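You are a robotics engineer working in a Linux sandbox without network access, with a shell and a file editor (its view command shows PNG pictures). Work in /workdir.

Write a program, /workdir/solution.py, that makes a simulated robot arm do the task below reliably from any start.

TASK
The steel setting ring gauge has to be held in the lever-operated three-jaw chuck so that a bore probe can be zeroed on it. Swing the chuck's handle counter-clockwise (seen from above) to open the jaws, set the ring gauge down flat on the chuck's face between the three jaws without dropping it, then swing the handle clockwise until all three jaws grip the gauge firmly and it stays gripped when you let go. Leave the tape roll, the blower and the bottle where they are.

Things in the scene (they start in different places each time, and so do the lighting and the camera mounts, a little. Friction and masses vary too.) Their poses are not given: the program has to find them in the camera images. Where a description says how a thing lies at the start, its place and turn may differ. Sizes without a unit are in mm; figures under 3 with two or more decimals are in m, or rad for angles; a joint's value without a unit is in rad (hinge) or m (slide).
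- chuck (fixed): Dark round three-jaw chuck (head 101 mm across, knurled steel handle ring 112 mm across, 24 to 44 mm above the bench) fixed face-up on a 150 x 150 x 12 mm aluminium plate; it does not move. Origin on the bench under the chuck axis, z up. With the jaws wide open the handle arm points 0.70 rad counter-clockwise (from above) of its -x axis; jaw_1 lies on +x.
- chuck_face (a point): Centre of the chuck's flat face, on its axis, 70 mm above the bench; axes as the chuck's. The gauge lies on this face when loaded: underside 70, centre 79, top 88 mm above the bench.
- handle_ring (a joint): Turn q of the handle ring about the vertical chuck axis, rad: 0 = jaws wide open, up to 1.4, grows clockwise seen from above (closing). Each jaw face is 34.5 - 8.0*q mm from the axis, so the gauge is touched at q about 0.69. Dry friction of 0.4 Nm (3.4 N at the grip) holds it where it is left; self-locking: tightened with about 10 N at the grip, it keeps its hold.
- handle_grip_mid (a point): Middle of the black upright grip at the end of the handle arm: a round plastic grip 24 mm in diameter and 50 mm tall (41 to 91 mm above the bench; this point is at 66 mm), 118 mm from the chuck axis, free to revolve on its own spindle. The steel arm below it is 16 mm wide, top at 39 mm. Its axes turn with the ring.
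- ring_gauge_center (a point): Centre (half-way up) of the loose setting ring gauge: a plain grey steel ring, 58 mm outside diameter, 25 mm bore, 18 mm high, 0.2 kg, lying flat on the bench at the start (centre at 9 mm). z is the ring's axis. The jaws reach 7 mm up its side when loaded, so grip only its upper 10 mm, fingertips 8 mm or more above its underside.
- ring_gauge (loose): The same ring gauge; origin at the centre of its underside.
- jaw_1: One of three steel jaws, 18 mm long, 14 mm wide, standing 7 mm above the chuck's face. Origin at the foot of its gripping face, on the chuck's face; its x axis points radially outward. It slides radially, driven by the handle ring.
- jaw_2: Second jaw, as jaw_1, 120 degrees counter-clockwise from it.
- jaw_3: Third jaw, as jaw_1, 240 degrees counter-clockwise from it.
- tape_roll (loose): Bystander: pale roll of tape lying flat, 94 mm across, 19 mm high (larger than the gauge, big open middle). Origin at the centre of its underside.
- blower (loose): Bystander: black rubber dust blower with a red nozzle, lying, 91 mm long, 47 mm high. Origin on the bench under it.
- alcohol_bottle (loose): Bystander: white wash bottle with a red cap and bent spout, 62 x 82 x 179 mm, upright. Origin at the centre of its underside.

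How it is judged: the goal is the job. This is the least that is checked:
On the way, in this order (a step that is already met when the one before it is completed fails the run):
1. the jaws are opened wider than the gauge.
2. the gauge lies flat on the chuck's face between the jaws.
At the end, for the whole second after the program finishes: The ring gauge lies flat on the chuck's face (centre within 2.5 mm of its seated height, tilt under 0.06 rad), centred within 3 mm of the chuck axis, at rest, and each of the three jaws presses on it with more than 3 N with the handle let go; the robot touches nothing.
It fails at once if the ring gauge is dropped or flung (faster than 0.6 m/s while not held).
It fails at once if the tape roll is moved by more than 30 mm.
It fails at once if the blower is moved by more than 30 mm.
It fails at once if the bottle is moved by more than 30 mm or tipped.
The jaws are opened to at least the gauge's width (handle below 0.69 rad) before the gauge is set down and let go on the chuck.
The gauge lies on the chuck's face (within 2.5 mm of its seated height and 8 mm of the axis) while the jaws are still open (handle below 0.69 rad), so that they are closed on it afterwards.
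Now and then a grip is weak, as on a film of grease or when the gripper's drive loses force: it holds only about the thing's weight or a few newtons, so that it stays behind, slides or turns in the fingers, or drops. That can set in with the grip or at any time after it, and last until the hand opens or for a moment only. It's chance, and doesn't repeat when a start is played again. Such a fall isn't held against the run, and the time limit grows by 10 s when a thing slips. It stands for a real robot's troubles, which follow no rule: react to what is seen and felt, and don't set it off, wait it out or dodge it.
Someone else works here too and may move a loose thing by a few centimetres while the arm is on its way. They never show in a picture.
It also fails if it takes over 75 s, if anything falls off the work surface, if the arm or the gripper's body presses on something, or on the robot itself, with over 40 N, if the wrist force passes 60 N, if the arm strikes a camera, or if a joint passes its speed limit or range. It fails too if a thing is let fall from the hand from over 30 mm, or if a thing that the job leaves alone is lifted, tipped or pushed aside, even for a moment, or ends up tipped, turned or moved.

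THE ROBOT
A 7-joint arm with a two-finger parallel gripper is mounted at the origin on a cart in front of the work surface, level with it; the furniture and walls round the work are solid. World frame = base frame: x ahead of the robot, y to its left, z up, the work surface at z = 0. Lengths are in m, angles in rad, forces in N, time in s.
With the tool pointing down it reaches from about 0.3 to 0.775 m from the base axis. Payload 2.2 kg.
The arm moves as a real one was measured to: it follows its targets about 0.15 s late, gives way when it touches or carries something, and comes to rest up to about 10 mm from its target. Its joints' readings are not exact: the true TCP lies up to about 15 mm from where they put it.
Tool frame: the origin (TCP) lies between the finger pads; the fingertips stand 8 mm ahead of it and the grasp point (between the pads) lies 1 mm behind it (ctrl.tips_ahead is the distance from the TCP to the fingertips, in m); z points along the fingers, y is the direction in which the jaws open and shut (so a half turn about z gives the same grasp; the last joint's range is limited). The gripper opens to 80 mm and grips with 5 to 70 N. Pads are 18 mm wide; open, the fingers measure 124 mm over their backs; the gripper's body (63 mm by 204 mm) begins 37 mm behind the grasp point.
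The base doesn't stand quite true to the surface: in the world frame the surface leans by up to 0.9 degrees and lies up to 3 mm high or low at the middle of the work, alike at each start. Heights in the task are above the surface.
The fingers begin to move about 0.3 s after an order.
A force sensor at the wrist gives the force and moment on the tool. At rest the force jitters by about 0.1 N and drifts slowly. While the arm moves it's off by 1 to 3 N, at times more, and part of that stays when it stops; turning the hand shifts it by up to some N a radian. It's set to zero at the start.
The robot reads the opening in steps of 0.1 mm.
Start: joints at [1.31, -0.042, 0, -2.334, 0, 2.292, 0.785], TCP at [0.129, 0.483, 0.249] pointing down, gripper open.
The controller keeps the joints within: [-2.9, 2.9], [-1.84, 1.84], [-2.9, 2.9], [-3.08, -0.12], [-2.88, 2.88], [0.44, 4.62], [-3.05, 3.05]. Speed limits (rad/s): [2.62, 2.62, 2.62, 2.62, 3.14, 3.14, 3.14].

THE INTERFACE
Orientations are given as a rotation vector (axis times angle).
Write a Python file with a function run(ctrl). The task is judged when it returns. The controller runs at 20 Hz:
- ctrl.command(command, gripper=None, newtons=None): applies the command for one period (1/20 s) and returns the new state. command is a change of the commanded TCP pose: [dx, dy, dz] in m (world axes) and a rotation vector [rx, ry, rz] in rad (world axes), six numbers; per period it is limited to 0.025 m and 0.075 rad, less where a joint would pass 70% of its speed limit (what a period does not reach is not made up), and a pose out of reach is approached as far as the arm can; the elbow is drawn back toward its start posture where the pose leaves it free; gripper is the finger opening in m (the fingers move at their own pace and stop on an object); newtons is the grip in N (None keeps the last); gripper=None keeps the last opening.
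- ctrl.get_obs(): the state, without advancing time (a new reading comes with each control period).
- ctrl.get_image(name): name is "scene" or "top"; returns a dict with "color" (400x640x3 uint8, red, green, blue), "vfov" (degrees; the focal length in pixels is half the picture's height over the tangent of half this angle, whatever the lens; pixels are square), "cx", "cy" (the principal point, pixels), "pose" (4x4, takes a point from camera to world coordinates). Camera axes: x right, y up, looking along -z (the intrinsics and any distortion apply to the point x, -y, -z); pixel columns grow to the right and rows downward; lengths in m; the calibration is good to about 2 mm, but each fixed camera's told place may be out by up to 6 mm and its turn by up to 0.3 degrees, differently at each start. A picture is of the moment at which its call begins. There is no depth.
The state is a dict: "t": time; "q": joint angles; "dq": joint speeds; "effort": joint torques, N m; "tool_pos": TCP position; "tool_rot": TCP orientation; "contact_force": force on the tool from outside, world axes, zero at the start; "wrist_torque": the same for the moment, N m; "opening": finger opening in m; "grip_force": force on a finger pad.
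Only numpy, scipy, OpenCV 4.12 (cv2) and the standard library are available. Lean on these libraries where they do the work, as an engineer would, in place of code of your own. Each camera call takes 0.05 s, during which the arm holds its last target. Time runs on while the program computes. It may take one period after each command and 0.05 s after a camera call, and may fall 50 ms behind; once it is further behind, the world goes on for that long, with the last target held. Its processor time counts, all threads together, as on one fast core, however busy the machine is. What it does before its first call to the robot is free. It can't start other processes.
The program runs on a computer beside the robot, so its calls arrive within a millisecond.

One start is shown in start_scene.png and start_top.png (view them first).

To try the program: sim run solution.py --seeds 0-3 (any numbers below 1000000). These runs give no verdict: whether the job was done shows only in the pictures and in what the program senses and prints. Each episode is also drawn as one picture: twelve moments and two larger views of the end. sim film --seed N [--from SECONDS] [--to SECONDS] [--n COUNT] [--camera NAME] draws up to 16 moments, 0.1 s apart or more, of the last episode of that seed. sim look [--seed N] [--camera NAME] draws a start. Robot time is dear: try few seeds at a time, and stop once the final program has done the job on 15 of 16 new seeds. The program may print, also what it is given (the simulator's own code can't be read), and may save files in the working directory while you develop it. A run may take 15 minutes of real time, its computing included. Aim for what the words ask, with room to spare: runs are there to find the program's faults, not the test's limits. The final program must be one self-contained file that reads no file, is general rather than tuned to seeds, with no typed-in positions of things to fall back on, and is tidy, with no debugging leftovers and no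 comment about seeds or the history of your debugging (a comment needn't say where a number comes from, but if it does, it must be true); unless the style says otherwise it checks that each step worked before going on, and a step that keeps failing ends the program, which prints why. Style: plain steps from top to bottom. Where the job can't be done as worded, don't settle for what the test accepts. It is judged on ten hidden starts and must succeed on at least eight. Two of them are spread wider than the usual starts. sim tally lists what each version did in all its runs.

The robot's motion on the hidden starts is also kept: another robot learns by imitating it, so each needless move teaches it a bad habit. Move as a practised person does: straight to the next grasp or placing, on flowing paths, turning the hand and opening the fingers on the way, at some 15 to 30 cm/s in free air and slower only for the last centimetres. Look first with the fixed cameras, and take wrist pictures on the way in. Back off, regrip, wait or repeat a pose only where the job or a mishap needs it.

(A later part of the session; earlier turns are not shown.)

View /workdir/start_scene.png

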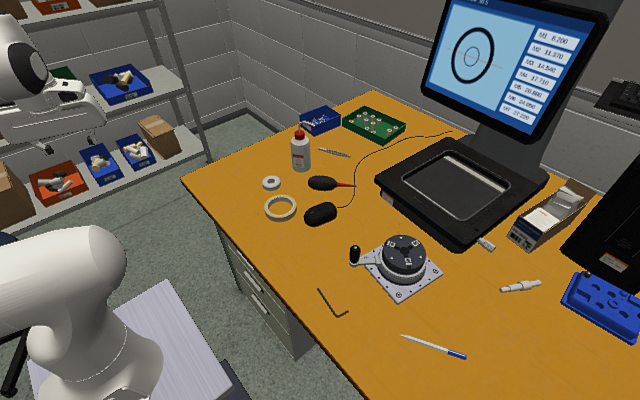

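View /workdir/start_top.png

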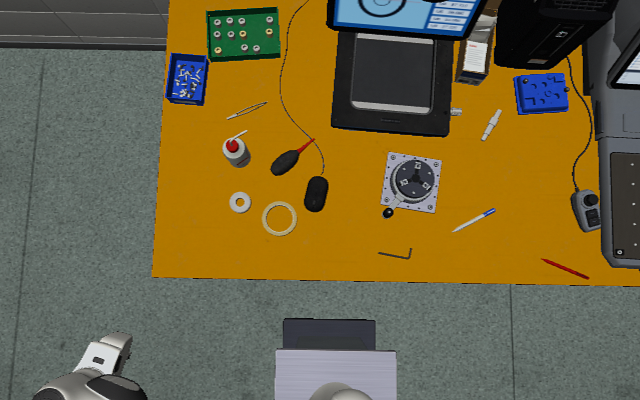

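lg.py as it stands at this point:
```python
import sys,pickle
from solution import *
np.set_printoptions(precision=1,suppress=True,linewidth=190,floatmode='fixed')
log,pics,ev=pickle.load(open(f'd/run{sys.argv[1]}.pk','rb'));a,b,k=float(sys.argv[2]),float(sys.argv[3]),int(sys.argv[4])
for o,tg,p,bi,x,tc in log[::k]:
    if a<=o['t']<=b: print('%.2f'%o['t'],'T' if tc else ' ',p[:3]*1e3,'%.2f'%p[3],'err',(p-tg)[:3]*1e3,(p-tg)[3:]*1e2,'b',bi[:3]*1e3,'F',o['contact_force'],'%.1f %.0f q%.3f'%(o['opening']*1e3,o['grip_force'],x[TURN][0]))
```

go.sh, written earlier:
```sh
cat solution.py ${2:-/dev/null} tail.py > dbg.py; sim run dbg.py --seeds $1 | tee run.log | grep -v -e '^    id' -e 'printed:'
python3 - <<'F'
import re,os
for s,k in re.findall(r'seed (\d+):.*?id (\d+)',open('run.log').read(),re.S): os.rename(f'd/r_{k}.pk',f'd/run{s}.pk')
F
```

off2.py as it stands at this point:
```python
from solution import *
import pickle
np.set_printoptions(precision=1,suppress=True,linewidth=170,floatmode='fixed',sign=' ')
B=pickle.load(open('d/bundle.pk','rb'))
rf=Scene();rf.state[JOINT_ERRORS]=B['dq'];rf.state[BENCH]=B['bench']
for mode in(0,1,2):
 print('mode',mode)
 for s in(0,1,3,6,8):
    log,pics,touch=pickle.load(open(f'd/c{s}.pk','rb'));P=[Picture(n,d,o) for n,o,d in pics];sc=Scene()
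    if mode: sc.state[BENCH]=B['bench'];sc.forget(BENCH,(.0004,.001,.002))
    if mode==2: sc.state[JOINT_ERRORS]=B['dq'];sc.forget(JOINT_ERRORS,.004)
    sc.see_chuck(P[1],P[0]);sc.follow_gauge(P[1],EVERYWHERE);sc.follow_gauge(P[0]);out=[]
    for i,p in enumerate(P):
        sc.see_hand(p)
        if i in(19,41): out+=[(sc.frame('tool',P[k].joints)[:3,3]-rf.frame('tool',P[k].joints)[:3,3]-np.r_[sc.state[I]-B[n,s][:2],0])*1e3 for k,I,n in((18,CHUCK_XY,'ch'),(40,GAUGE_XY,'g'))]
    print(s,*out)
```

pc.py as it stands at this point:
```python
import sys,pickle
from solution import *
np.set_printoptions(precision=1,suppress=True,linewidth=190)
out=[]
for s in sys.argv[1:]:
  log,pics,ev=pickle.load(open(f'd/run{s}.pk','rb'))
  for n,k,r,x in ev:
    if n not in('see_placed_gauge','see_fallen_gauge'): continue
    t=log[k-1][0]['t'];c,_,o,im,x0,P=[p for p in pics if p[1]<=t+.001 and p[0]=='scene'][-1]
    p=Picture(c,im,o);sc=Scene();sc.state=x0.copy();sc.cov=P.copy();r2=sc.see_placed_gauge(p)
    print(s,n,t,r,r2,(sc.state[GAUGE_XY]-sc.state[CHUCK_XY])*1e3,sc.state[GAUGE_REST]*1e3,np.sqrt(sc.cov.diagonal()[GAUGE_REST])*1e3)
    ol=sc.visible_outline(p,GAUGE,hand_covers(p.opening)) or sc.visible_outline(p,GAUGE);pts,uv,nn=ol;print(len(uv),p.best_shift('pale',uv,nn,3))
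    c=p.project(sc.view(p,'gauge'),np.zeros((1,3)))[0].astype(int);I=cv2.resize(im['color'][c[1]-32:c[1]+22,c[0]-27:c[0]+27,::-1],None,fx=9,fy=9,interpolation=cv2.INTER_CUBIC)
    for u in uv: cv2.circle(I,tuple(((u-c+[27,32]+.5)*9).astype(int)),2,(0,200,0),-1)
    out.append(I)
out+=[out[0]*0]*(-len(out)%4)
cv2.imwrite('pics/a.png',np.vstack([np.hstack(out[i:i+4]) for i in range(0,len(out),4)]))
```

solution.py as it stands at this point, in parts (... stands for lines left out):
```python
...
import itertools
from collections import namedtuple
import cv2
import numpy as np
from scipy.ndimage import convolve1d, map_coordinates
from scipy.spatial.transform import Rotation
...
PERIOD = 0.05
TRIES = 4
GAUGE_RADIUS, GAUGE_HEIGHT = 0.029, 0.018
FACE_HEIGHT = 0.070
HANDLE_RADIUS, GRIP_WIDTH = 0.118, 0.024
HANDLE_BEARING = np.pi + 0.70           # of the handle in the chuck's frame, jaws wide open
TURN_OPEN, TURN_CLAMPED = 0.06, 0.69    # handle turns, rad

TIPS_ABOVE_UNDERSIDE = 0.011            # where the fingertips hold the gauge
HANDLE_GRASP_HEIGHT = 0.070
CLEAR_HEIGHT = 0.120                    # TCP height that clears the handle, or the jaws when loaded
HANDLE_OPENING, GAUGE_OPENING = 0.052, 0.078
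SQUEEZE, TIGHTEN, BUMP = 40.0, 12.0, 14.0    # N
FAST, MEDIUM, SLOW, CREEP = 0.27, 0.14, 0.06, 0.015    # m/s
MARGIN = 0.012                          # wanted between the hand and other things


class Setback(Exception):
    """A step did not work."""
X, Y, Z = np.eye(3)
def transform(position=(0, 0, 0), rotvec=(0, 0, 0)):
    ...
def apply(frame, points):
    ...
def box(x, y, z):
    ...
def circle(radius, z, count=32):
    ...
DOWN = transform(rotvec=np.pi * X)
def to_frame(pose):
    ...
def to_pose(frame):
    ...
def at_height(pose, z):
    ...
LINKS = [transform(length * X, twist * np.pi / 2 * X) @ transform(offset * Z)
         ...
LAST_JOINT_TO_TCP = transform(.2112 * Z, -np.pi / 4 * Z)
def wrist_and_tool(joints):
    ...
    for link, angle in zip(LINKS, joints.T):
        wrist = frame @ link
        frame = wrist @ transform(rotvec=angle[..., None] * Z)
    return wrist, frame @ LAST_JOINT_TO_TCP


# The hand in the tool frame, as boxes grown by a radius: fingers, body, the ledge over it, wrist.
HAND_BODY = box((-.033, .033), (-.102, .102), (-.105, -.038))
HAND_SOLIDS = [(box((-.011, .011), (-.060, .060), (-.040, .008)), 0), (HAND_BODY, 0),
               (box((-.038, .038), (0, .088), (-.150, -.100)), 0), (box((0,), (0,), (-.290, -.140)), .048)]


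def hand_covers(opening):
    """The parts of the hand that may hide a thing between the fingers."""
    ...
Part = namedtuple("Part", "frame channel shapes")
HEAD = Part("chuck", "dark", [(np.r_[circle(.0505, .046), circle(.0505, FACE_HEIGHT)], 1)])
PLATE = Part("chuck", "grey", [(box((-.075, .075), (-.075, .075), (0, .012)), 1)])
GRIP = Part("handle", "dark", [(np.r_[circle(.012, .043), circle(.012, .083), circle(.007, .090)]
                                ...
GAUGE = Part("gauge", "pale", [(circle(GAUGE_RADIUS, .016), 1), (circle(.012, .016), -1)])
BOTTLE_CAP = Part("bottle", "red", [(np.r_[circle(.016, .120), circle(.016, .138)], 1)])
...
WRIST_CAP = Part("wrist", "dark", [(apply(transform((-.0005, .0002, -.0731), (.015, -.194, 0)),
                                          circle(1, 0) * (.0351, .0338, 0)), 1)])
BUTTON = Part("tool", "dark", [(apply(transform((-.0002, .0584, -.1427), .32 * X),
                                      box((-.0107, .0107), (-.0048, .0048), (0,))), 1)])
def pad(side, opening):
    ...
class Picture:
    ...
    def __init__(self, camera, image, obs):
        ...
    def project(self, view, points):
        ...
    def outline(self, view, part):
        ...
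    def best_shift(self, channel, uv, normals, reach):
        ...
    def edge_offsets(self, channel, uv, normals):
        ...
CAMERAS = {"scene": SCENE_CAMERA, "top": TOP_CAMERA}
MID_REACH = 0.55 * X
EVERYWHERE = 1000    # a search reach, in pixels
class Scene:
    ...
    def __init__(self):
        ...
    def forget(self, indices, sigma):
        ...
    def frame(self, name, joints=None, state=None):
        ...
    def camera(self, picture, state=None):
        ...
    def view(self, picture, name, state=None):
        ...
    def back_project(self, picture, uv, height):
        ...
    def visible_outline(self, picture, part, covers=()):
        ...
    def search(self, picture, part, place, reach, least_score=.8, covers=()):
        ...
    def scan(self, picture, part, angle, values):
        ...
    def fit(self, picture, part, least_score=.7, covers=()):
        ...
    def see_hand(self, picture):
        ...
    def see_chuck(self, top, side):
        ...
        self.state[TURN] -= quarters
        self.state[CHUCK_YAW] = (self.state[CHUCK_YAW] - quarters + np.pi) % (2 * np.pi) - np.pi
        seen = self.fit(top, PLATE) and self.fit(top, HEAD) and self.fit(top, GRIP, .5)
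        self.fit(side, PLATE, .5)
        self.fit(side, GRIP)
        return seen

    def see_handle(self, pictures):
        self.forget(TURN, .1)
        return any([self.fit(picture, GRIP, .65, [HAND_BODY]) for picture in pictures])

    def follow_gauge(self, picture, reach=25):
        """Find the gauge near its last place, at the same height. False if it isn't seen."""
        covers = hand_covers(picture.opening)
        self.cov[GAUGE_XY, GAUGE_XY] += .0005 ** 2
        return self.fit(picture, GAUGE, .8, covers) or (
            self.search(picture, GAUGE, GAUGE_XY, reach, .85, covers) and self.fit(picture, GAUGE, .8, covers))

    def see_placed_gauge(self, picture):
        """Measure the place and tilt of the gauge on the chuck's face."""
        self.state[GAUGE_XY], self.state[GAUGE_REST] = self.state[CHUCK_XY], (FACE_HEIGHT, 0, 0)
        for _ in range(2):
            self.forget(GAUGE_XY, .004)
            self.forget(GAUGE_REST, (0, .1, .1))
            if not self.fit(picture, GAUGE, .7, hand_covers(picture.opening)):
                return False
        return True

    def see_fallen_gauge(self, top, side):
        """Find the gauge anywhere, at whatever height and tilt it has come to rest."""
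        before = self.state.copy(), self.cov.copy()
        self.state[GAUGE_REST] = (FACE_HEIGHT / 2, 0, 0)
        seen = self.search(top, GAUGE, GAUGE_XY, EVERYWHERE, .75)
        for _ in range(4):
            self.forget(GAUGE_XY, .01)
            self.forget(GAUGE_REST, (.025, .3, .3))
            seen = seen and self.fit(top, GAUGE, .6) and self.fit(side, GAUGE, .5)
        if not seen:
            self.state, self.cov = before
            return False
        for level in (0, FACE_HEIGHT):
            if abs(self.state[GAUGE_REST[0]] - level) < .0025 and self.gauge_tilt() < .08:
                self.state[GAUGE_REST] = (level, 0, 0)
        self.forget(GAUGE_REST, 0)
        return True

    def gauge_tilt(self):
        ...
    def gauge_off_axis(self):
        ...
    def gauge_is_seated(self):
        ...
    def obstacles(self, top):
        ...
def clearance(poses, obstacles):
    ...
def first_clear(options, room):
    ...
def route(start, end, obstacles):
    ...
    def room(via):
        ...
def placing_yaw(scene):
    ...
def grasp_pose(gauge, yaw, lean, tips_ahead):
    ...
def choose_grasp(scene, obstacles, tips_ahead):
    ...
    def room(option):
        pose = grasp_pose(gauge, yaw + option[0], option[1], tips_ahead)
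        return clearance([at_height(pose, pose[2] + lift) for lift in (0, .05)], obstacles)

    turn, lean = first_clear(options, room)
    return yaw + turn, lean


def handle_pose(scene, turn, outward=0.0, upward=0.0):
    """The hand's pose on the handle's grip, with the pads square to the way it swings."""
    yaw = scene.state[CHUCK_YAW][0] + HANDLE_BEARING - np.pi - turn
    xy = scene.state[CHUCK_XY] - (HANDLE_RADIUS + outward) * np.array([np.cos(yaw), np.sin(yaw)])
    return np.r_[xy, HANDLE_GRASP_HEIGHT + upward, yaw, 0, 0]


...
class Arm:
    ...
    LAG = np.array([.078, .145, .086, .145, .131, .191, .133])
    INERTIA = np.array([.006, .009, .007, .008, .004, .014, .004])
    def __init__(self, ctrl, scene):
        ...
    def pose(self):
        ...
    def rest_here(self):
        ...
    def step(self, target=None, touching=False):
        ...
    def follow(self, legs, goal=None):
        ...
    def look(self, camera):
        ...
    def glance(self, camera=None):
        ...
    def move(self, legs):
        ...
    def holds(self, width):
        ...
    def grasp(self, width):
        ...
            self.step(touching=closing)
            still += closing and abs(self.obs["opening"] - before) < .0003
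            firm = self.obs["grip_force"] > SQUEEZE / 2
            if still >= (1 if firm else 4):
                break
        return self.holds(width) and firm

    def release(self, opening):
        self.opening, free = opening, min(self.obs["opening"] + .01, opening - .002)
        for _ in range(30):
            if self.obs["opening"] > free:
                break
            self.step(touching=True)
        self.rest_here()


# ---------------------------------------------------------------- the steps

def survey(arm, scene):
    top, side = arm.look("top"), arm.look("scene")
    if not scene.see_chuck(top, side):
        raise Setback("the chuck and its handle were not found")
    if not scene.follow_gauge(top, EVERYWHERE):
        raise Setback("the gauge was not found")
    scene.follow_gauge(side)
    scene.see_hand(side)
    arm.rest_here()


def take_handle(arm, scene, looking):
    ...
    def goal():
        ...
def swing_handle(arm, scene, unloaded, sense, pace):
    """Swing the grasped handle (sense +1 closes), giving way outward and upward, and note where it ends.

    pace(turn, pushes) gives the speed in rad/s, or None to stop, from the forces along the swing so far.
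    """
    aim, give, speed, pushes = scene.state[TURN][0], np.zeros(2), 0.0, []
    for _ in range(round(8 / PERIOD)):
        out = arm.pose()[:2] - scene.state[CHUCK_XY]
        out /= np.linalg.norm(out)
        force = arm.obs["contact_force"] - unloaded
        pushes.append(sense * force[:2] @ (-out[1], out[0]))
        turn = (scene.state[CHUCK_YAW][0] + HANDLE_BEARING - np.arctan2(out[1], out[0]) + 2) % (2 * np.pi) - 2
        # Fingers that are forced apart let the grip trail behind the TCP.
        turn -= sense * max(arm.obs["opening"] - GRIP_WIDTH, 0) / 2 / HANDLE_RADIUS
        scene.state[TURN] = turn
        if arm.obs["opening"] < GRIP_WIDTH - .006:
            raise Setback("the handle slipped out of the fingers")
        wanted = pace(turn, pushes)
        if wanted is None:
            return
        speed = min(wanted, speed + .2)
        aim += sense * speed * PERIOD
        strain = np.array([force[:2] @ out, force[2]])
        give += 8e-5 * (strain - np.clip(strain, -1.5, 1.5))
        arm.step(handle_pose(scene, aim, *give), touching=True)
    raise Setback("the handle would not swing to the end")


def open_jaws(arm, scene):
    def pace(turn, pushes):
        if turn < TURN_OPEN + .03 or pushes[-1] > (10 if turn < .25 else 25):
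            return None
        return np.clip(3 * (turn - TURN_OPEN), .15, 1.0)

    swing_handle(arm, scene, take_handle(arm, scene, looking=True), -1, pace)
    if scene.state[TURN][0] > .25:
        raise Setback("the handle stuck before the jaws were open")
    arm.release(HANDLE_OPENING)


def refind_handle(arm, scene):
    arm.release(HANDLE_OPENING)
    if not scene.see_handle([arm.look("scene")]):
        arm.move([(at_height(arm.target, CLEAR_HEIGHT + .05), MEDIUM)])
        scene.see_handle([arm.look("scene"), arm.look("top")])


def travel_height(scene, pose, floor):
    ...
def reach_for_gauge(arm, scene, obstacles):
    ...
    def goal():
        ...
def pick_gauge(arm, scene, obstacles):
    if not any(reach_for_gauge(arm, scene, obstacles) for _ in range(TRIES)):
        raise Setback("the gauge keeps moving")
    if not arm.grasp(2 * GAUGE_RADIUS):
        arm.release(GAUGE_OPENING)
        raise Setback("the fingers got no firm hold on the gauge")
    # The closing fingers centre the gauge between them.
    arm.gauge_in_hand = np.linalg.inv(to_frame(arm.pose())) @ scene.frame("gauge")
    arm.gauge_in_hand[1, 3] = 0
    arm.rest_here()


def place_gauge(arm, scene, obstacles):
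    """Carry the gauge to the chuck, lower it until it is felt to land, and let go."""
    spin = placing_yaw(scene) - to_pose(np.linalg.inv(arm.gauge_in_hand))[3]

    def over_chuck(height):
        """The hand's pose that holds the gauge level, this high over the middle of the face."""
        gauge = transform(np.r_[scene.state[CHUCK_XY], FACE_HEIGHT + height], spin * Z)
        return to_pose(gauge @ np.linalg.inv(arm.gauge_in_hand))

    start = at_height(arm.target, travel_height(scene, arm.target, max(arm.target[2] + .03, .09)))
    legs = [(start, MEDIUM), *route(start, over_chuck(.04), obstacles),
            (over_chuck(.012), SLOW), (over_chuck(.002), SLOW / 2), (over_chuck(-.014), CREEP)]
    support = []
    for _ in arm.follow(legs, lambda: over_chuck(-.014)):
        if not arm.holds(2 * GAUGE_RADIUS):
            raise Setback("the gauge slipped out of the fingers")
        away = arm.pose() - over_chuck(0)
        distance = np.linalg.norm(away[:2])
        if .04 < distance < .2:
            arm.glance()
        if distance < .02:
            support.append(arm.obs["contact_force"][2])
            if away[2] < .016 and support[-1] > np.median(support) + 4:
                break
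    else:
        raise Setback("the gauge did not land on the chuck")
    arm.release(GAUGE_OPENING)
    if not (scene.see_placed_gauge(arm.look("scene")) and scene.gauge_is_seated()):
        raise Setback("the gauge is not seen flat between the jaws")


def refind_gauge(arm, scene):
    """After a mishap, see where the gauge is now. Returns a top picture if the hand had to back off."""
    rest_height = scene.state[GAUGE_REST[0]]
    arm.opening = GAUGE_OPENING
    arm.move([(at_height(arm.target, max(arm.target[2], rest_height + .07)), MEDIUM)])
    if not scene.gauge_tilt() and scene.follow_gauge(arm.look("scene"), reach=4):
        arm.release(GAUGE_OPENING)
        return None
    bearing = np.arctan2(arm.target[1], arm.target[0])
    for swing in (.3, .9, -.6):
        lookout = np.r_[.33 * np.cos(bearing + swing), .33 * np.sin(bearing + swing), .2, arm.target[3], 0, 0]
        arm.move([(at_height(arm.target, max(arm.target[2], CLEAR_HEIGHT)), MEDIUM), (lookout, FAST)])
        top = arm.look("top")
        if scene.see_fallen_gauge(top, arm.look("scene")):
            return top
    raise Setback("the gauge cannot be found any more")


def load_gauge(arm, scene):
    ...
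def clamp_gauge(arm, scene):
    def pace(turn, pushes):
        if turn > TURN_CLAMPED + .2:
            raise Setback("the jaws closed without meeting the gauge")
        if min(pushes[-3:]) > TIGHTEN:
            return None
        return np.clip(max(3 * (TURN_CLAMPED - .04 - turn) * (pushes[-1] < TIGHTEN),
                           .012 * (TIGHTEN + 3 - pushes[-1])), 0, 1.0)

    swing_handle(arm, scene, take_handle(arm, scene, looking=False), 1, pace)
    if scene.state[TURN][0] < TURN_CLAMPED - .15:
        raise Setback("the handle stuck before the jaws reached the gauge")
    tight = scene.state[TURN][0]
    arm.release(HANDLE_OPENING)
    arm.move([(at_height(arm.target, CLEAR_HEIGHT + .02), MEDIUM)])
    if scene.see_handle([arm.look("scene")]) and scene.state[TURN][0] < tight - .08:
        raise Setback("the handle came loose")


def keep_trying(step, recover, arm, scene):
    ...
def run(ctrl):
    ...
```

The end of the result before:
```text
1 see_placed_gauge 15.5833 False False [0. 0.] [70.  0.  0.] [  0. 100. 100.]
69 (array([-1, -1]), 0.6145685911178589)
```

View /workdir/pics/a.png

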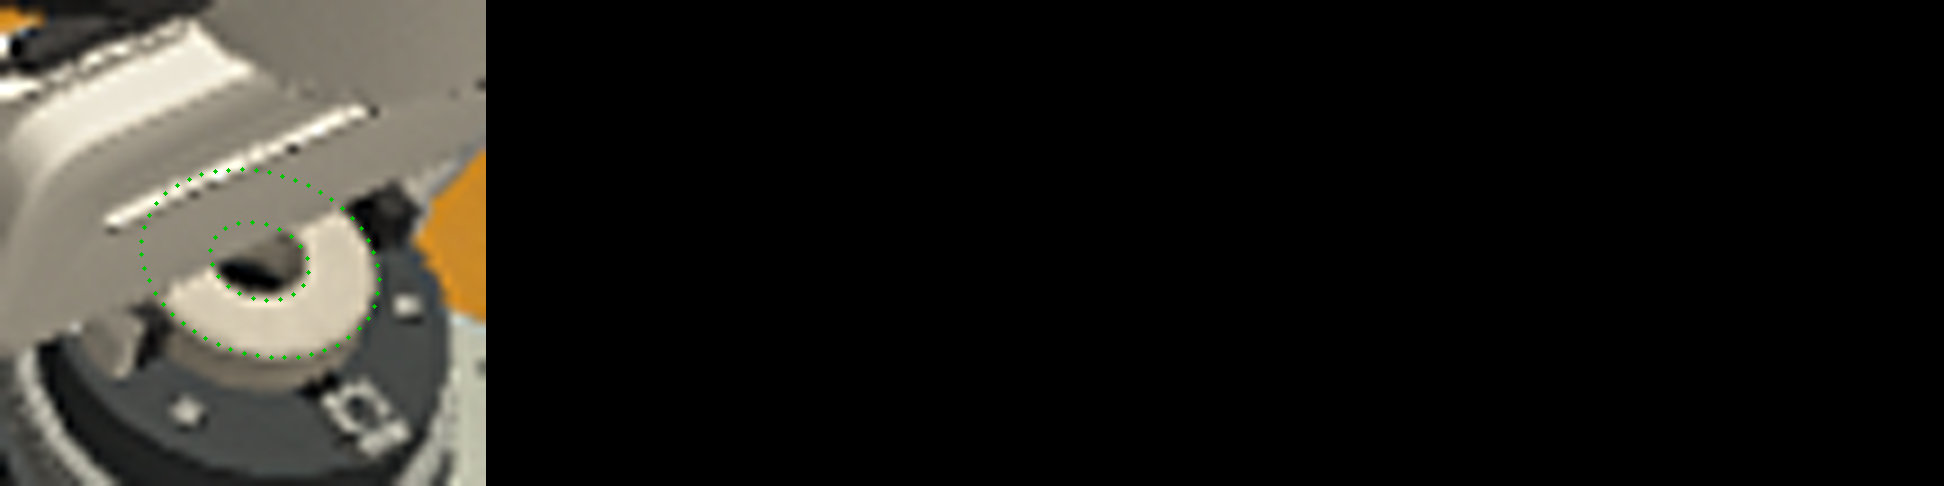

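```bash
cd /workdir; python3 - <<'E'
s=open('solution.py').read()
def rep(a,b):
    global s
    assert a in s,a
    s=s.replace(a,b)
a=s.index("    def release(self");b=s.index("# ---------------------------------------------------------------- the steps")
s=s[:a]+'''    def release(self, opening):
        """Take the load off the hand while the fingers get going, and wait until they are free."""
        self.opening, free = opening, min(self.obs["opening"] + .008, opening - .002)
        loaded, relaxed = self.target, self.pose()
        for k in range(1, 30):
            if self.obs["opening"] > free:
                break
            self.step(loaded + min(k / 5, 1) * (relaxed - loaded), touching=True)
        self.rest_here()


'''+s[b:]
rep("""    support = []
""","""    support, free_bias = [], arm.bias.copy()
""")
rep("""            if away[2] < .016 and support[-1] > np.median(support) + 4:
                break
""","""            rise = support[-1] - np.median(support)
            if rise < 1:
                free_bias = arm.bias.copy()
            elif rise > 4 and away[2] < .016:
                break
""")
rep("""    arm.release(GAUGE_OPENING)
    if not (scene.see_placed""","""    arm.target, arm.bias = arm.commanded - free_bias, free_bias
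    arm.release(GAUGE_OPENING)
    for _ in arm.follow([(at_height(arm.target, CLEAR_HEIGHT + .015), MEDIUM)]):
        if arm.pose()[2] > CLEAR_HEIGHT - .015:
            break
    if not (scene.see_placed""")
rep("""        turn = (scene.state[CHUCK_YAW][0] + HANDLE_BEARING - np.arctan2(out[1], out[0]) + 2) % (2 * np.pi) - 2
        # Fingers that are forced apart let the grip trail behind the TCP.
        turn -= sense * max(arm.obs["opening"] - GRIP_WIDTH, 0) / 2 / HANDLE_RADIUS
""","""        # Fingers that are forced apart let the grip trail behind the TCP.
        trail = max(arm.obs["opening"] - GRIP_WIDTH, 0) / 2 / HANDLE_RADIUS
        turn = turn_at(scene, arm.pose()) - sense * trail
""")
rep('''def handle_pose(''','''def turn_at(scene, pose):
    """The turn of the handle whose grip is at the pose."""
    x, y = pose[:2] - scene.state[CHUCK_XY]
    return (scene.state[CHUCK_YAW][0] + HANDLE_BEARING - np.arctan2(y, x) + np.pi) % (2 * np.pi) - np.pi


def handle_pose(''')
rep("""        raise Setback("the handle stuck before the jaws were open")
    arm.release(HANDLE_OPENING)
""","""        raise Setback("the handle stuck before the jaws were open")
    arm.release(HANDLE_OPENING)
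    scene.see_handle([arm.look("scene")])
""")
rep("np.clip(3 * (turn - TURN_OPEN), .15, 1.0)","np.clip(2.5 * (turn - TURN_OPEN), .15, 1.0)")
rep("turn > TURN_CLAMPED + .2:","turn > TURN_CLAMPED + .4:")
rep("""        if min(pushes[-3:]) > TIGHTEN:
            return None
        return np.clip(max(3 * (TURN_CLAMPED - .04 - turn) * (pushes[-1] < TIGHTEN),
                           .012 * (TIGHTEN + 3 - pushes[-1])), 0, 1.0)
""","""        if min(pushes[-3:]) > TIGHTEN:
            return None
        brisk = 2.5 * (TURN_CLAMPED - turn) if pushes[-1] < TIGHTEN else 0
        return np.clip(max(brisk, .06 * (TIGHTEN + 3 - pushes[-1])), 0, 1.0)
""")
rep("""TURN_CLAMPED - .15:""","TURN_CLAMPED - .05:")
rep("""    tight = scene.state[TURN][0]
""","")
rep("""< tight - .08:""","< TURN_CLAMPED:")
rep("40.0, 12.0, 14.0","40.0, 11.0, 14.0")
rep("- level) < .0025 and self.gauge_tilt() < .08","- level) < .004 and self.gauge_tilt() < .07")
open('solution.py','w').write(s)
E
cat > sm.py <<'E'
import sys,pickle
from solution import *
np.set_printoptions(precision=1,suppress=True,linewidth=220,floatmode='fixed')
B=pickle.load(open('d/bundle.pk','rb'));rf=Scene();rf.state[JOINT_ERRORS]=B['dq'];rf.state[BENCH]=B['bench']
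for s in sys.argv[1:]:
  log,pics,ev=pickle.load(open(f'd/run{s}.pk','rb'));w=[]
  for n,k,r,x in ev:
    if k==0: continue
    o,tg,p,b,_,_=log[k-1]
    if n=='grasp' and o['opening']>.04: w.append('| pick %s err %s tips %.1f'%(r,(p[:2]-x[GAUGE_XY])*1e3,rf.frame('tool',o['q'])[2,3]*1e3-8))
    elif n=='grasp': w.append('| h %s'%r)
    if n=='see_placed_gauge': w.append('| placed %s %s tilt %s'%(r,(x[GAUGE_XY]-x[CHUCK_XY])*1e3,x[GAUGE_REST[1:]]*1e2))
    if n=='see_handle': w.append('| q %.2f>%.2f %s'%(log[k-1][4][TURN][0],x[TURN][0],r))
    if n=='see_fallen_gauge': w.append('| fallen %s %s %s'%(r,x[GAUGE_XY]*1e3,x[GAUGE_REST]*1e3))
  print(s,*w,'seen',''.join('01'[bool(e[2])] for e in ev if e[0]=='follow_gauge'))
E
sh go.sh 0,3,12,22; python3 sm.py 0 3 12 22; python3 pc.py 0 3 12 22
```

View /workdir/pics/a.png

```text
seed 0: ran (21.79 s, 0.09 s of it while the program computed)
  peaks (forces smoothed over 0.04 s; joint_speed as a share of its limit): {'wrist_N': 13.78, 'joint_speed': 0.4}
    The gauge is clamped in the chuck.
seed 3: ran (25.41 s, 0.11 s of it while the program computed)
  peaks (forces smoothed over 0.04 s; joint_speed as a share of its limit): {'wrist_N': 13.22, 'joint_speed': 0.39}; upsets: ['ring_gauge was moved 25 mm at 1.5 s']
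    15.5 s: the gauge is not seen flat between the jaws
    The gauge is clamped in the chuck.
seed 12: ran (21.81 s, 0.16 s of it while the program computed)
  peaks (forces smoothed over 0.04 s; joint_speed as a share of its limit): {'wrist_N': 13.39, 'joint_speed': 0.4}
    The gauge is clamped in the chuck.
seed 22: ran (23.24 s, 0.29 s of it while the program computed)
  peaks (forces smoothed over 0.04 s; joint_speed as a share of its limit): {'wrist_N': 12.77, 'joint_speed': 0.46}
    The gauge is clamped in the chuck.
seed 0 drawn, picture: /workdir/pics/film_39_0.png
seed 3 drawn, picture: /workdir/pics/film_39_3.png
seed 12 drawn, picture: /workdir/pics/film_39_12.png
seed 22 drawn, picture: /workdir/pics/film_39_22.png
4 run
0 | h True | q 0.09>0.09 False | pick True err [ 0.7 -0.1] tips 10.8 | placed True [1.2 1.8] tilt [ 1.9 -2.5] | h True | q 0.91>0.91 False seen 111010101001
3 | h True | q 0.07>0.07 False | pick True err [0.4 0.1] tips 9.8 | placed True [0.9 3.0] tilt [ 8.5 -1.8] | fallen True [ 620.0 -195.1] [70.0  0.0  0.0] | h True | q 0.89>0.80 True seen 1111111111011
12 | h True | q 0.08>0.08 False | pick True err [ 0.9 -0.5] tips 11.5 | placed True [1.2 0.7] tilt [ 3.3 -4.8] | h True | q 0.90>0.90 False seen 1110111010111
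22 | h True | q 0.08>0.08 False | pick True err [ 0.8 -0.1] tips 9.1 | placed True [0.7 1.0] tilt [ 3.4 -1.6] | h True | q 0.87>0.79 True seen 111111101010011
0 see_placed_gauge 14.9917 True True [1.2 1.8] [ 70.   19.1 -25.1] [ 0.  21.6 17.6]
52 (array([0, 0]), 0.9508851170539856)
3 see_placed_gauge 15.5083 True True [0.9 3. ] [ 70.   85.1 -18.2] [ 0.  31.1 19.2]
39 (array([0, 0]), 0.9726399183273315)
3 see_fallen_gauge 17.9583 True True [0.2 1.2] [ 70.    8.6 -10. ] [ 0.  14.9 12.8]
67 (array([0, 0]), 0.969230055809021)
12 see_placed_gauge 14.9083 True True [1.2 0.7] [ 70.   33.1 -47.7] [ 0.  33.  27.9]
38 (array([0, 0]), 0.9695159196853638)
22 see_placed_gauge 16.5917 True True [0.7 1. ] [ 70.   33.6 -16.3] [ 0.  21.9 15.1]
50 (array([0, 0]), 0.9649169445037842)
```

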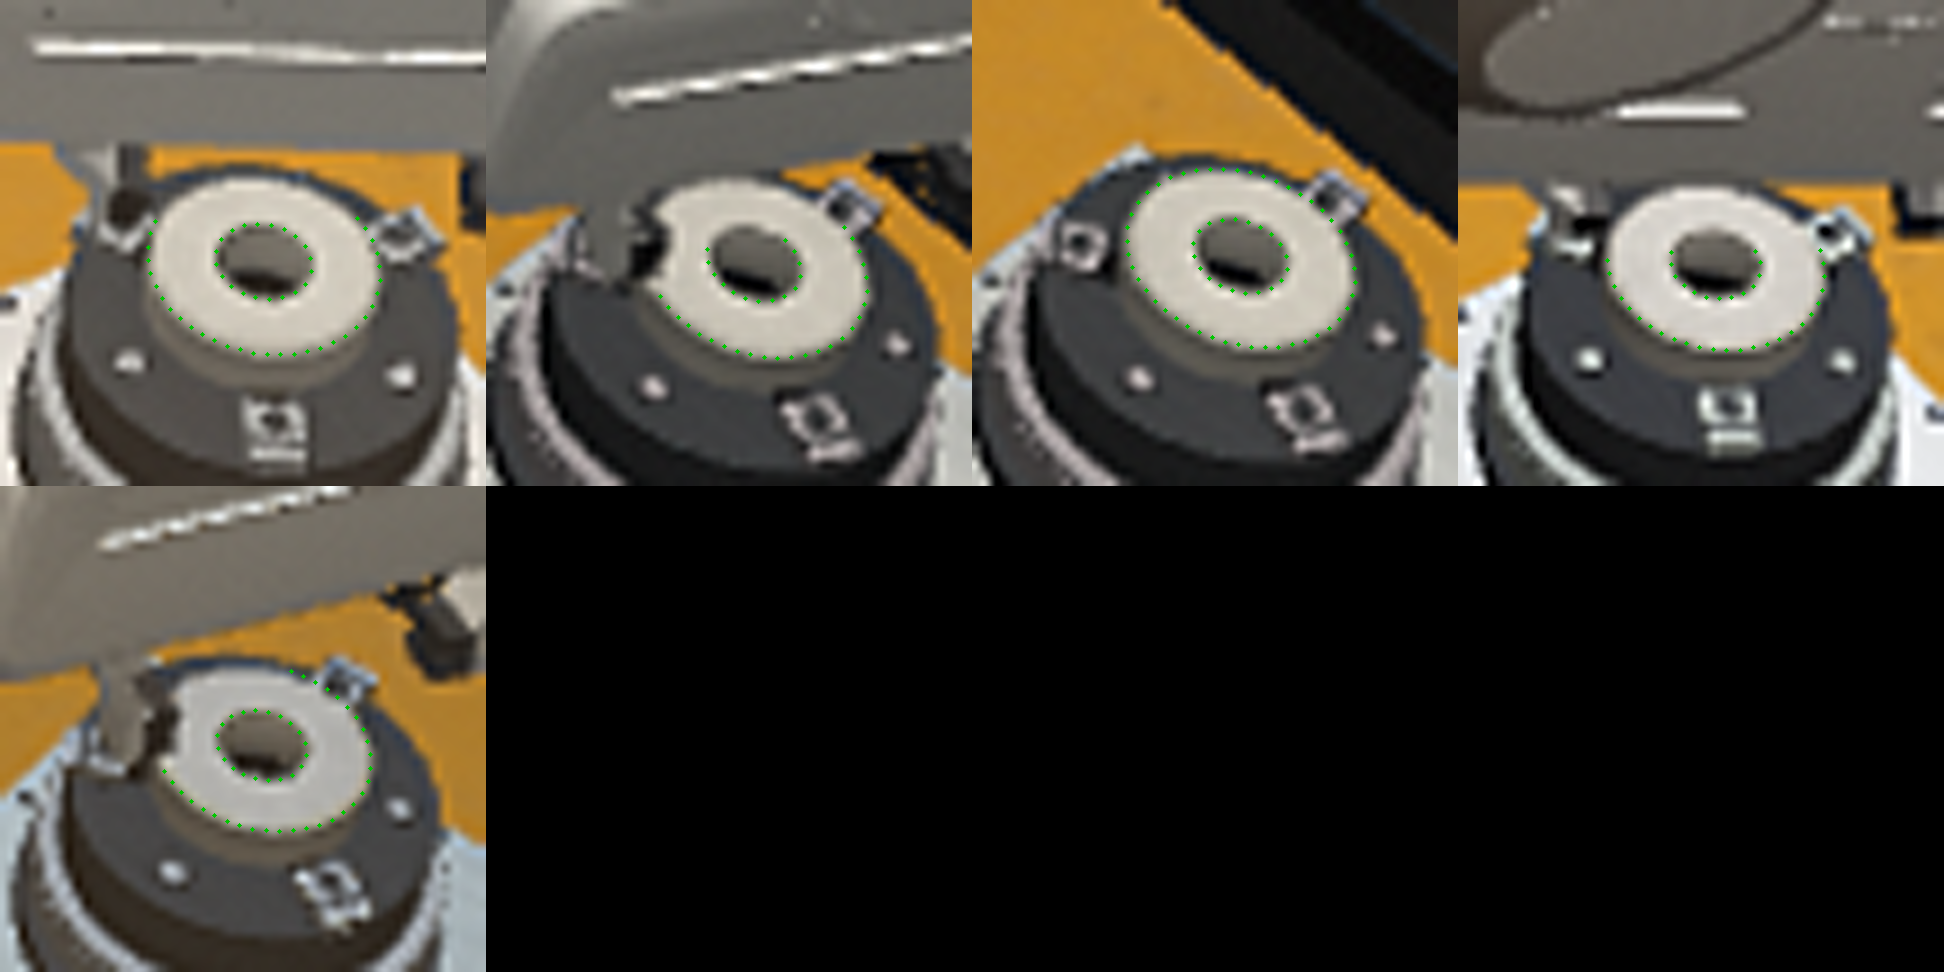

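```bash
cd /workdir; python3 - <<'E'
import pickle
from solution import *
out=[]
T=np.r_[box((-.019,.019),(-.1,.1),(-.038,)),box((-.032,.032),(-.102,.102),(-.085,-.105))]
for s in(0,3,12,22):
  log,pics,ev=pickle.load(open(f'd/run{s}.pk','rb'))
  for c,_,o,im,x0,P in(pics[-1],pics[-2]):
    p=Picture(c,im,o);sc=Scene();sc.state=x0.copy();sc.cov=P.copy()
    c=p.project(sc.view(p,'tool'),np.zeros((1,3)))[0].astype(int);I=cv2.resize(im['color'][c[1]-50:c[1]+70,c[0]-60:c[0]+60,::-1],None,fx=4,fy=4,interpolation=cv2.INTER_CUBIC)
    for b,col in((HAND_BODY,(0,0,255)),(T,(0,255,0))): cv2.polylines(I,[cv2.convexHull(((p.project(sc.view(p,'tool'),b)-c+[60,50]+.5)*4).astype(np.int32))],True,col)
    for u in sc.visible_outline(p,GRIP)[1]: cv2.circle(I,tuple(((u-c+[60,50]+.5)*4).astype(int)),1,(255,0,0),-1)
    out.append(I)
cv2.imwrite('pics/a.png',np.vstack([np.hstack(out[i::2]) for i in range(2)]))
E
python3 lg.py 0 18.5 30 2 | cut -c1-150
```

View /workdir/pics/a.png

View /workdir/pics/film_39_12.png

```text
18.59 T [ 449.0 -121.8   70.8] -0.42 err [ -4.1 -16.1  -3.6] [12.4  1.6 -1.5] b [ 7.9 -4.7  6.4] F [ 1.4 -7.4 -6.6] 23.2 40 q0.792
18.69 T [ 450.9 -117.7   70.8] -0.48 err [ -5.4 -16.3  -2.8] [11.1  1.3 -1.7] b [ 7.9 -4.7  6.4] F [-0.4 -9.1 -5.2] 23.2 40 q0.838
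18.79 T [ 452.2 -115.2   70.8] -0.53 err [ -6.4 -16.6  -2.4] [ 8.8  1.1 -1.9] b [ 7.9 -4.7  6.4] F [ -2.1 -10.4  -2.7] 23.2 40 q0.868
18.89 T [ 453.1 -113.6   70.8] -0.57 err [ -7.2 -17.0  -2.2] [ 6.8  1.0 -2.1] b [ 7.9 -4.7  6.4] F [ -3.4 -11.0  -2.6] 23.2 40 q0.887
18.99 T [ 453.7 -112.4   70.8] -0.60 err [ -7.6 -17.1  -2.0] [ 5.1  0.8 -2.1] b [ 7.9 -4.7  6.4] F [ -4.9 -12.3  -2.3] 23.2 40 q0.900
19.09 T [ 454.1 -111.6   70.8] -0.62 err [-4.1 -9.5 -1.2] [ 0.8  0.4 -1.3] b [ 7.9 -4.7  6.4] F [ -5.5 -11.7  -1.5] 23.2 40 q0.906
19.19 T [ 454.1 -111.9   70.8] -0.63 err [-1.2 -2.9 -0.4] [-1.7  0.1 -0.5] b [ 7.9 -4.7  6.4] F [-4.2 -6.3 -0.3] 23.2 40 q0.906
19.29 T [ 454.0 -112.3   70.8] -0.63 err [ 0.2  0.1 -0.1] [-2.8 -0.1 -0.1] b [ 7.9 -4.7  6.4] F [-5.4 -3.4  1.4] 23.2 40 q0.906
19.39 T [ 453.8 -114.0   70.5] -0.63 err [ 0.0 -1.6 -0.3] [-2.6 -0.1 -0.2] b [ 7.9 -4.7  6.4] F [-0.4 -3.0 -1.1] 29.5 1 q0.906
19.49   [ 454.5 -114.2   70.6] -0.62 err [ 0.4 -0.1  0.0] [ 0.1 -0.1  0.0] b [ 7.1 -2.7  6.4] F [ 0.8 -1.3 -0.1] 38.9 0 q0.906
19.59   [ 455.2 -114.4   71.1] -0.62 err [ 1.2 -0.2 -0.9] [ 0.2 -0.2  0.0] b [ 6.6 -2.7  6.2] F [ 0.8 -1.0  0.0] 48.6 0 q0.906
19.69   [ 455.3 -114.3   71.1] -0.62 err [ 1.3 -0.2 -5.6] [ 0.4 -0.2 -0.0] b [ 6.1 -2.7  7.1] F [ 0.7 -1.1  0.1] 51.6 0 q0.906
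19.79   [ 456.0 -114.4   71.5] -0.62 err [  2.0  -0.3 -14.4] [ 0.5 -0.4 -0.0] b [ 4.1 -2.3  9.6] F [ 0.0 -0.9 -0.3] 51.9 0 q0.906
19.89   [ 458.2 -114.7   74.1] -0.62 err [  4.2  -0.6 -24.5] [ 0.7 -0.5 -0.0] b [ 2.7 -2.4 12.7] F [-0.2 -1.6 -1.2] 52.0 0 q0.906
19.99   [ 460.2 -114.6   83.1] -0.61 err [  6.2  -0.4 -29.3] [ 1.1 -0.4  0.1] b [ 0.9 -3.0 12.3] F [ 1.3 -1.5 -1.0] 52.0 0 q0.906
20.09   [ 462.5 -114.4   99.4] -0.61 err [  8.5  -0.2 -25.5] [ 1.4 -0.7  0.5] b [-1.4 -3.3  9.1] F [ 1.8 -2.0 -0.9] 52.0 0 q0.906
20.19   [ 462.5 -114.8  116.9] -0.61 err [  8.5  -0.7 -17.2] [ 1.4 -0.9  0.8] b [-1.8 -3.3  7.1] F [ 1.1 -1.3  1.8] 52.0 0 q0.906
20.29   [ 459.0 -115.4  128.6] -0.61 err [  5.0  -1.2 -10.0] [ 1.0 -1.0  0.8] b [-1.4 -3.2  7.8] F [ 0.6 -1.1  1.5] 52.0 0 q0.906
20.39   [ 455.5 -115.4  134.1] -0.62 err [ 1.5 -1.2 -5.8] [ 0.6 -0.9  0.6] b [-0.9 -3.0  9.8] F [ 0.3 -1.0  0.7] 52.0 0 q0.906
```

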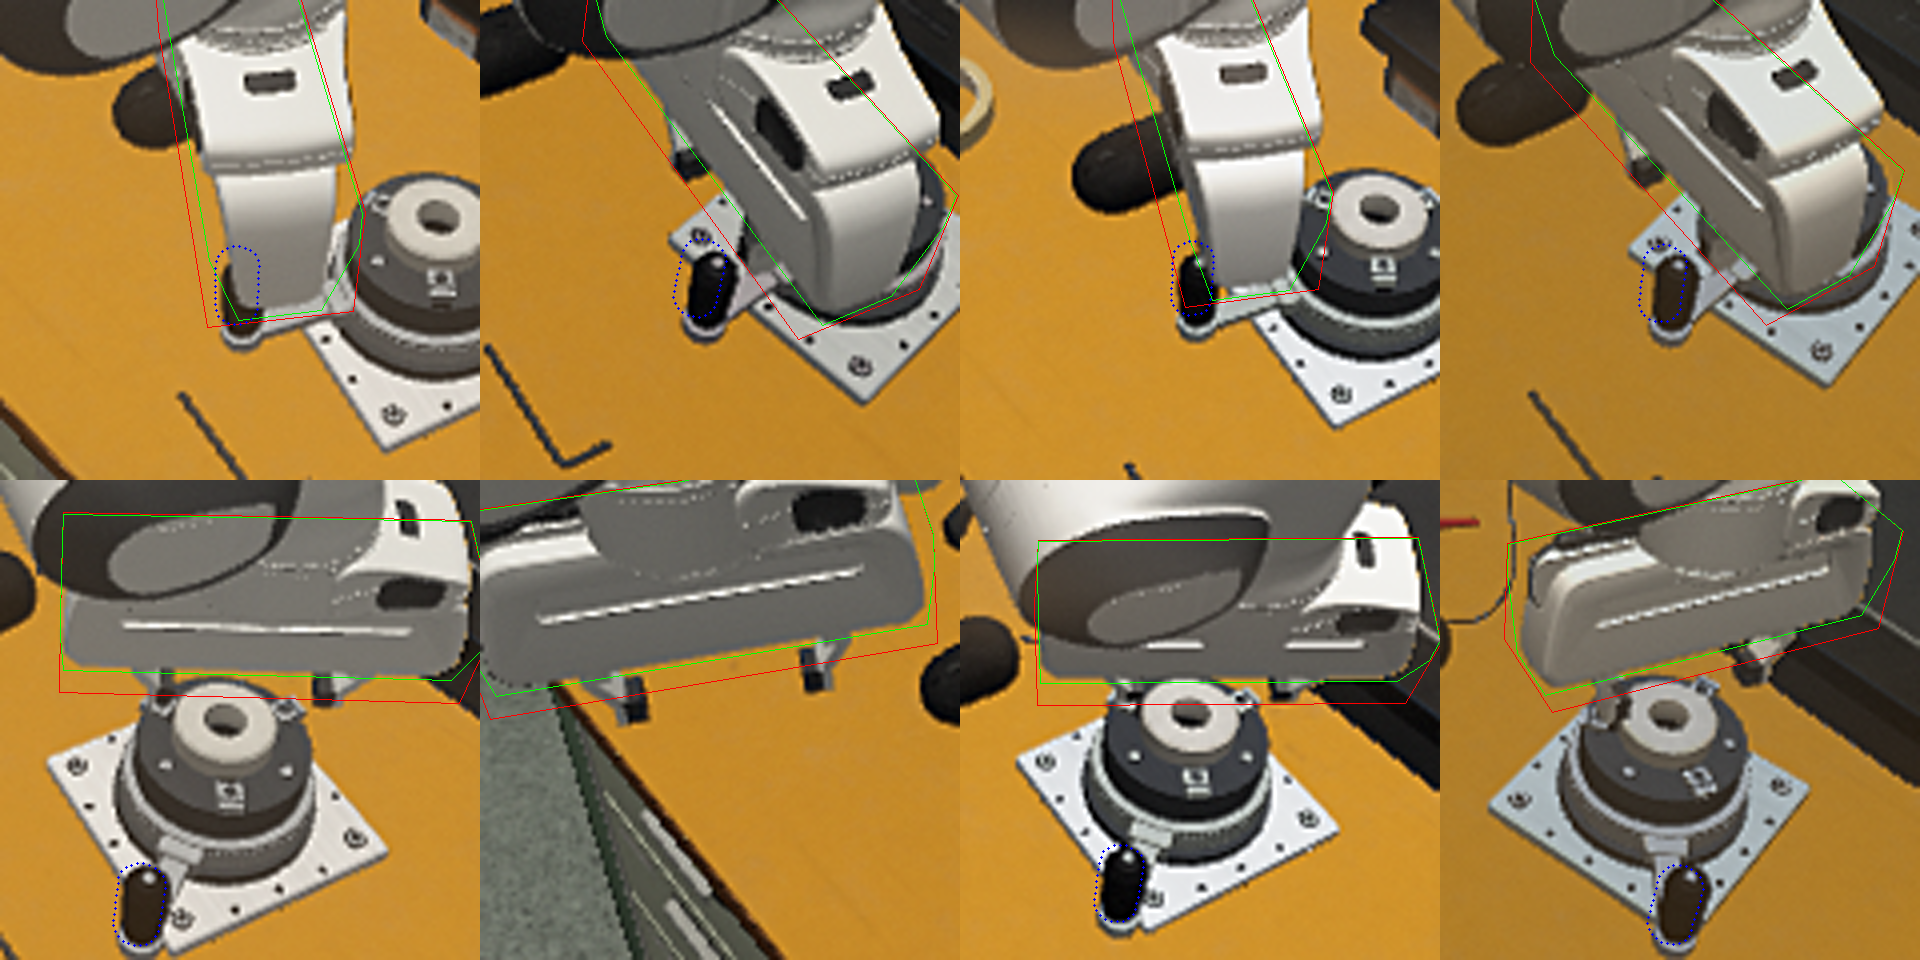

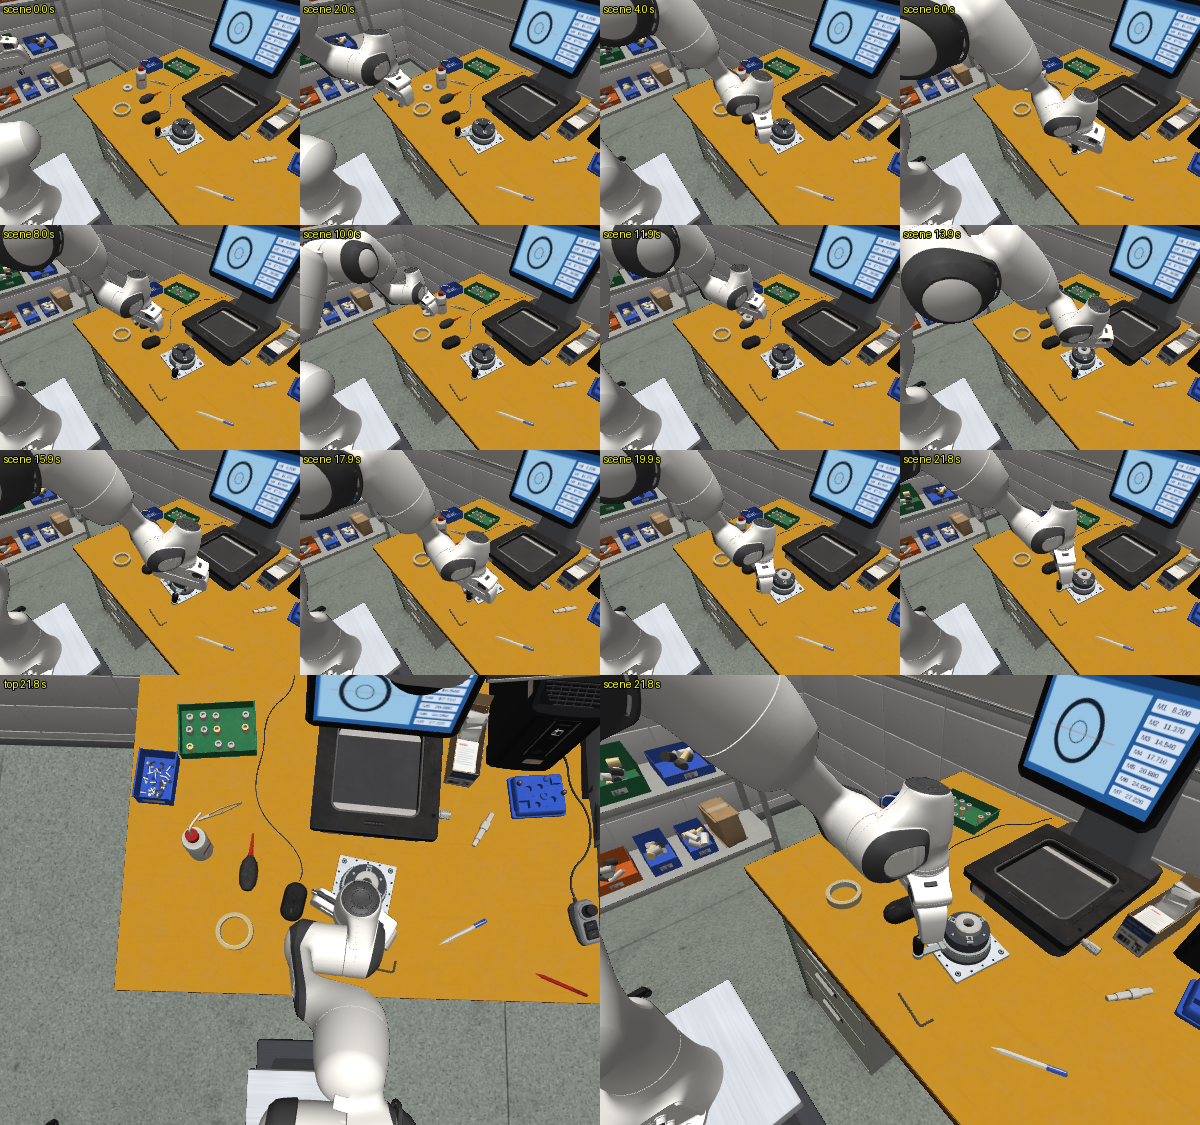

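```bash
cd /workdir; python3 - <<'E'
s=open('solution.py').read()
def rep(a,b):
    global s
    assert a in s,a
    s=s.replace(a,b)
rep("HAND_BODY = box((-.033, .033), (-.102, .102), (-.105, -.038))","""HAND_BODY = np.r_[box((-.019, .019), (-.100, .100), (-.038,)),
                  box((-.032, .032), (-.102, .102), (-.105, -.085))]""")
rep("""    arm.release(HANDLE_OPENING)
    scene.see_handle([arm.look("scene")])
""","""    arm.release(HANDLE_OPENING)
""")
rep('''    def see_placed_gauge(self, picture):
        """Measure the place and tilt of the gauge on the chuck's face."""''','''    def see_placed_gauge(self, picture, known_flat):
        """Measure the place of the gauge on the chuck's face, and its tilt unless it is known to be flat."""''')
rep("(0, .1, .1))","0 if known_flat else (0, .1, .1))")
rep("""    if not (scene.see_placed_gauge(arm.look("scene")) and scene.gauge_is_seated()):""","""    picture = arm.look("scene")
    scene.see_handle([picture])
    if not (scene.see_placed_gauge(picture, known_flat=away[2] < .0025) and scene.gauge_is_seated()):""")
rep("arm.pose()[2] > CLEAR_HEIGHT - .015","arm.pose()[2] > CLEAR_HEIGHT - .012")
rep("""    arm.release(HANDLE_OPENING)
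    arm.move([(at_height(arm.target, CLEAR_HEIGHT + .02), MEDIUM)])
    if scene.see_handle([arm.look("scene")]) and scene.state[TURN][0] < TURN_CLAMPED:
        raise Setback("the handle came loose")
""","""    arm.release(GAUGE_OPENING)
    arm.move([(at_height(arm.target, LOOKOUT_HEIGHT), MEDIUM)])
    if not scene.see_handle([arm.look("scene")]):
        print("The handle was felt to tighten, but cannot be seen now.")
    elif scene.state[TURN][0] < TURN_CLAMPED:
        raise Setback("the handle came loose")
""")
rep("CLEAR_HEIGHT + .05)","LOOKOUT_HEIGHT)");rep("np.sin(bearing + swing), .2,","np.sin(bearing + swing), LOOKOUT_HEIGHT,")
rep("HANDLE_OPENING, GAUGE_OPENING =","LOOKOUT_HEIGHT = 0.190                  # TCP height that lets the scene camera see under the hand\nHANDLE_OPENING, GAUGE_OPENING =")
open('solution.py','w').write(s)
E
sed -i 's/see_placed_gauge(p)/see_placed_gauge(p,False)/' pc.py; python3 pc.py 0 3 12 22 | grep see_p; sh go.sh 100-107; python3 sm.py $(seq 100 107)
```

```text
0 see_placed_gauge 14.9917 True True [0.6 0.9] [ 70.  -12.6 -12.4] [ 0.  14.2 13.3]
3 see_placed_gauge 15.5083 True True [0.3 2.3] [70.  58.2 -1.6] [ 0.  21.8 13.4]
12 see_placed_gauge 14.9083 True True [0.5 0.1] [ 70.   15.4 -24.5] [ 0.  19.6 16.1]
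22 see_placed_gauge 16.5917 True True [0.3 0.3] [ 70.    8.9 -10.8] [ 0.  16.4 14.5]
seed 100: ran (23.4 s, 0.1 s of it while the program computed)
  peaks (forces smoothed over 0.04 s; joint_speed as a share of its limit): {'wrist_N': 13.38, 'joint_speed': 0.4}
    The gauge is clamped in the chuck.
seed 101: ran (22.8 s, 0.1 s of it while the program computed)
  peaks (forces smoothed over 0.04 s; joint_speed as a share of its limit): {'wrist_N': 12.29, 'joint_speed': 0.38}
    The gauge is clamped in the chuck.
seed 102: ran (22.01 s, 0.11 s of it while the program computed)
  peaks (forces smoothed over 0.04 s; joint_speed as a share of its limit): {'wrist_N': 13.32, 'joint_speed': 0.4}; upsets: ['ring_gauge was moved 26 mm at 1.3 s']
    The gauge is clamped in the chuck.
seed 103: ran (23.0 s, 0.1 s of it while the program computed)
  peaks (forces smoothed over 0.04 s; joint_speed as a share of its limit): {'wrist_N': 12.48, 'joint_speed': 0.36}; upsets: ['ring_gauge was moved 18 mm at 1.4 s']
    The gauge is clamped in the chuck.
seed 104: ran (21.72 s, 0.07 s of it while the program computed)
  peaks (forces smoothed over 0.04 s; joint_speed as a share of its limit): {'wrist_N': 12.82, 'joint_speed': 0.4}
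    The gauge is clamped in the chuck.
seed 105: ran (23.52 s, 0.07 s of it while the program computed)
  peaks (forces smoothed over 0.04 s; joint_speed as a share of its limit): {'wrist_N': 14.37, 'joint_speed': 0.41}; upsets: ['ring_gauge was moved 29 mm at 1.9 s']
    9.9 s: the gauge slipped out of the fingers
    The gauge is clamped in the chuck.
seed 106: ran (22.9 s, 0.1 s of it while the program computed)
  peaks (forces smoothed over 0.04 s; joint_speed as a share of its limit): {'wrist_N': 11.82, 'joint_speed': 0.38}
    The gauge is clamped in the chuck.
seed 107: ran (22.55 s, 0.1 s of it while the program computed)
  peaks (forces smoothed over 0.04 s; joint_speed as a share of its limit): {'wrist_N': 13.37, 'joint_speed': 0.37}
    The gauge is clamped in the chuck.
seed 100 drawn, picture: /workdir/pics/film_47_100.png
seed 101 drawn, picture: /workdir/pics/film_47_101.png
seed 102 drawn, picture: /workdir/pics/film_47_102.png
seed 103 drawn, picture: /workdir/pics/film_47_103.png
seed 104 drawn, picture: /workdir/pics/film_47_104.png
seed 105 drawn, picture: /workdir/pics/film_47_105.png
seed 106 drawn, picture: /workdir/pics/film_47_106.png
seed 107 drawn, picture: /workdir/pics/film_47_107.png
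8 run
100 | h True | pick True err [0.4 0.1] tips 10.7 | q 0.08>0.06 True | placed True [0.6 0.9] tilt [0.0 0.0] | h True | q 0.85>0.79 True seen 11111111101001
101 | h True | pick True err [0.3 0.2] tips 9.6 | q 0.09>0.05 True | placed True [0.1 1.3] tilt [0.0 0.0] | h True | q 0.90>0.82 True seen 11111111111011
102 | h True | pick True err [0.1 0.2] tips 8.2 | q 0.08>0.05 True | placed True [ 1.6 -0.2] tilt [0.0 0.0] | h True | q 0.85>0.79 True seen 111111111111
103 | h True | pick True err [0.2 0.0] tips 9.8 | q 0.08>0.04 True | placed True [-0.3  1.0] tilt [0.0 0.0] | h True | q 0.88>0.79 True seen 11111111111111
104 | h True | pick True err [ 0.6 -0.1] tips 9.5 | q 0.08>0.05 True | placed True [ 0.0 -0.8] tilt [0.0 0.0] | h True | q 0.90>0.83 True seen 111111101011
105 | h True | pick True err [ 0.3 -0.3] tips 10.3 | pick True err [ 0.2 -0.1] tips 10.5 | q 0.09>0.04 True | placed True [0.6 1.1] tilt [0.0 0.0] | h True | q 0.90>0.83 True seen 111101010111111
106 | h True | pick True err [0.5 0.1] tips 9.1 | q 0.08>0.04 True | placed True [0.8 0.8] tilt [0.0 0.0] | h True | q 0.86>0.79 True seen 11111111111011
107 | h True | pick True err [ 0.4 -0.1] tips 9.9 | q 0.08>0.04 True | placed True [-0.3  0.7] tilt [0.0 0.0] | h True | q 0.88>0.79 True seen 1111111111111
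```

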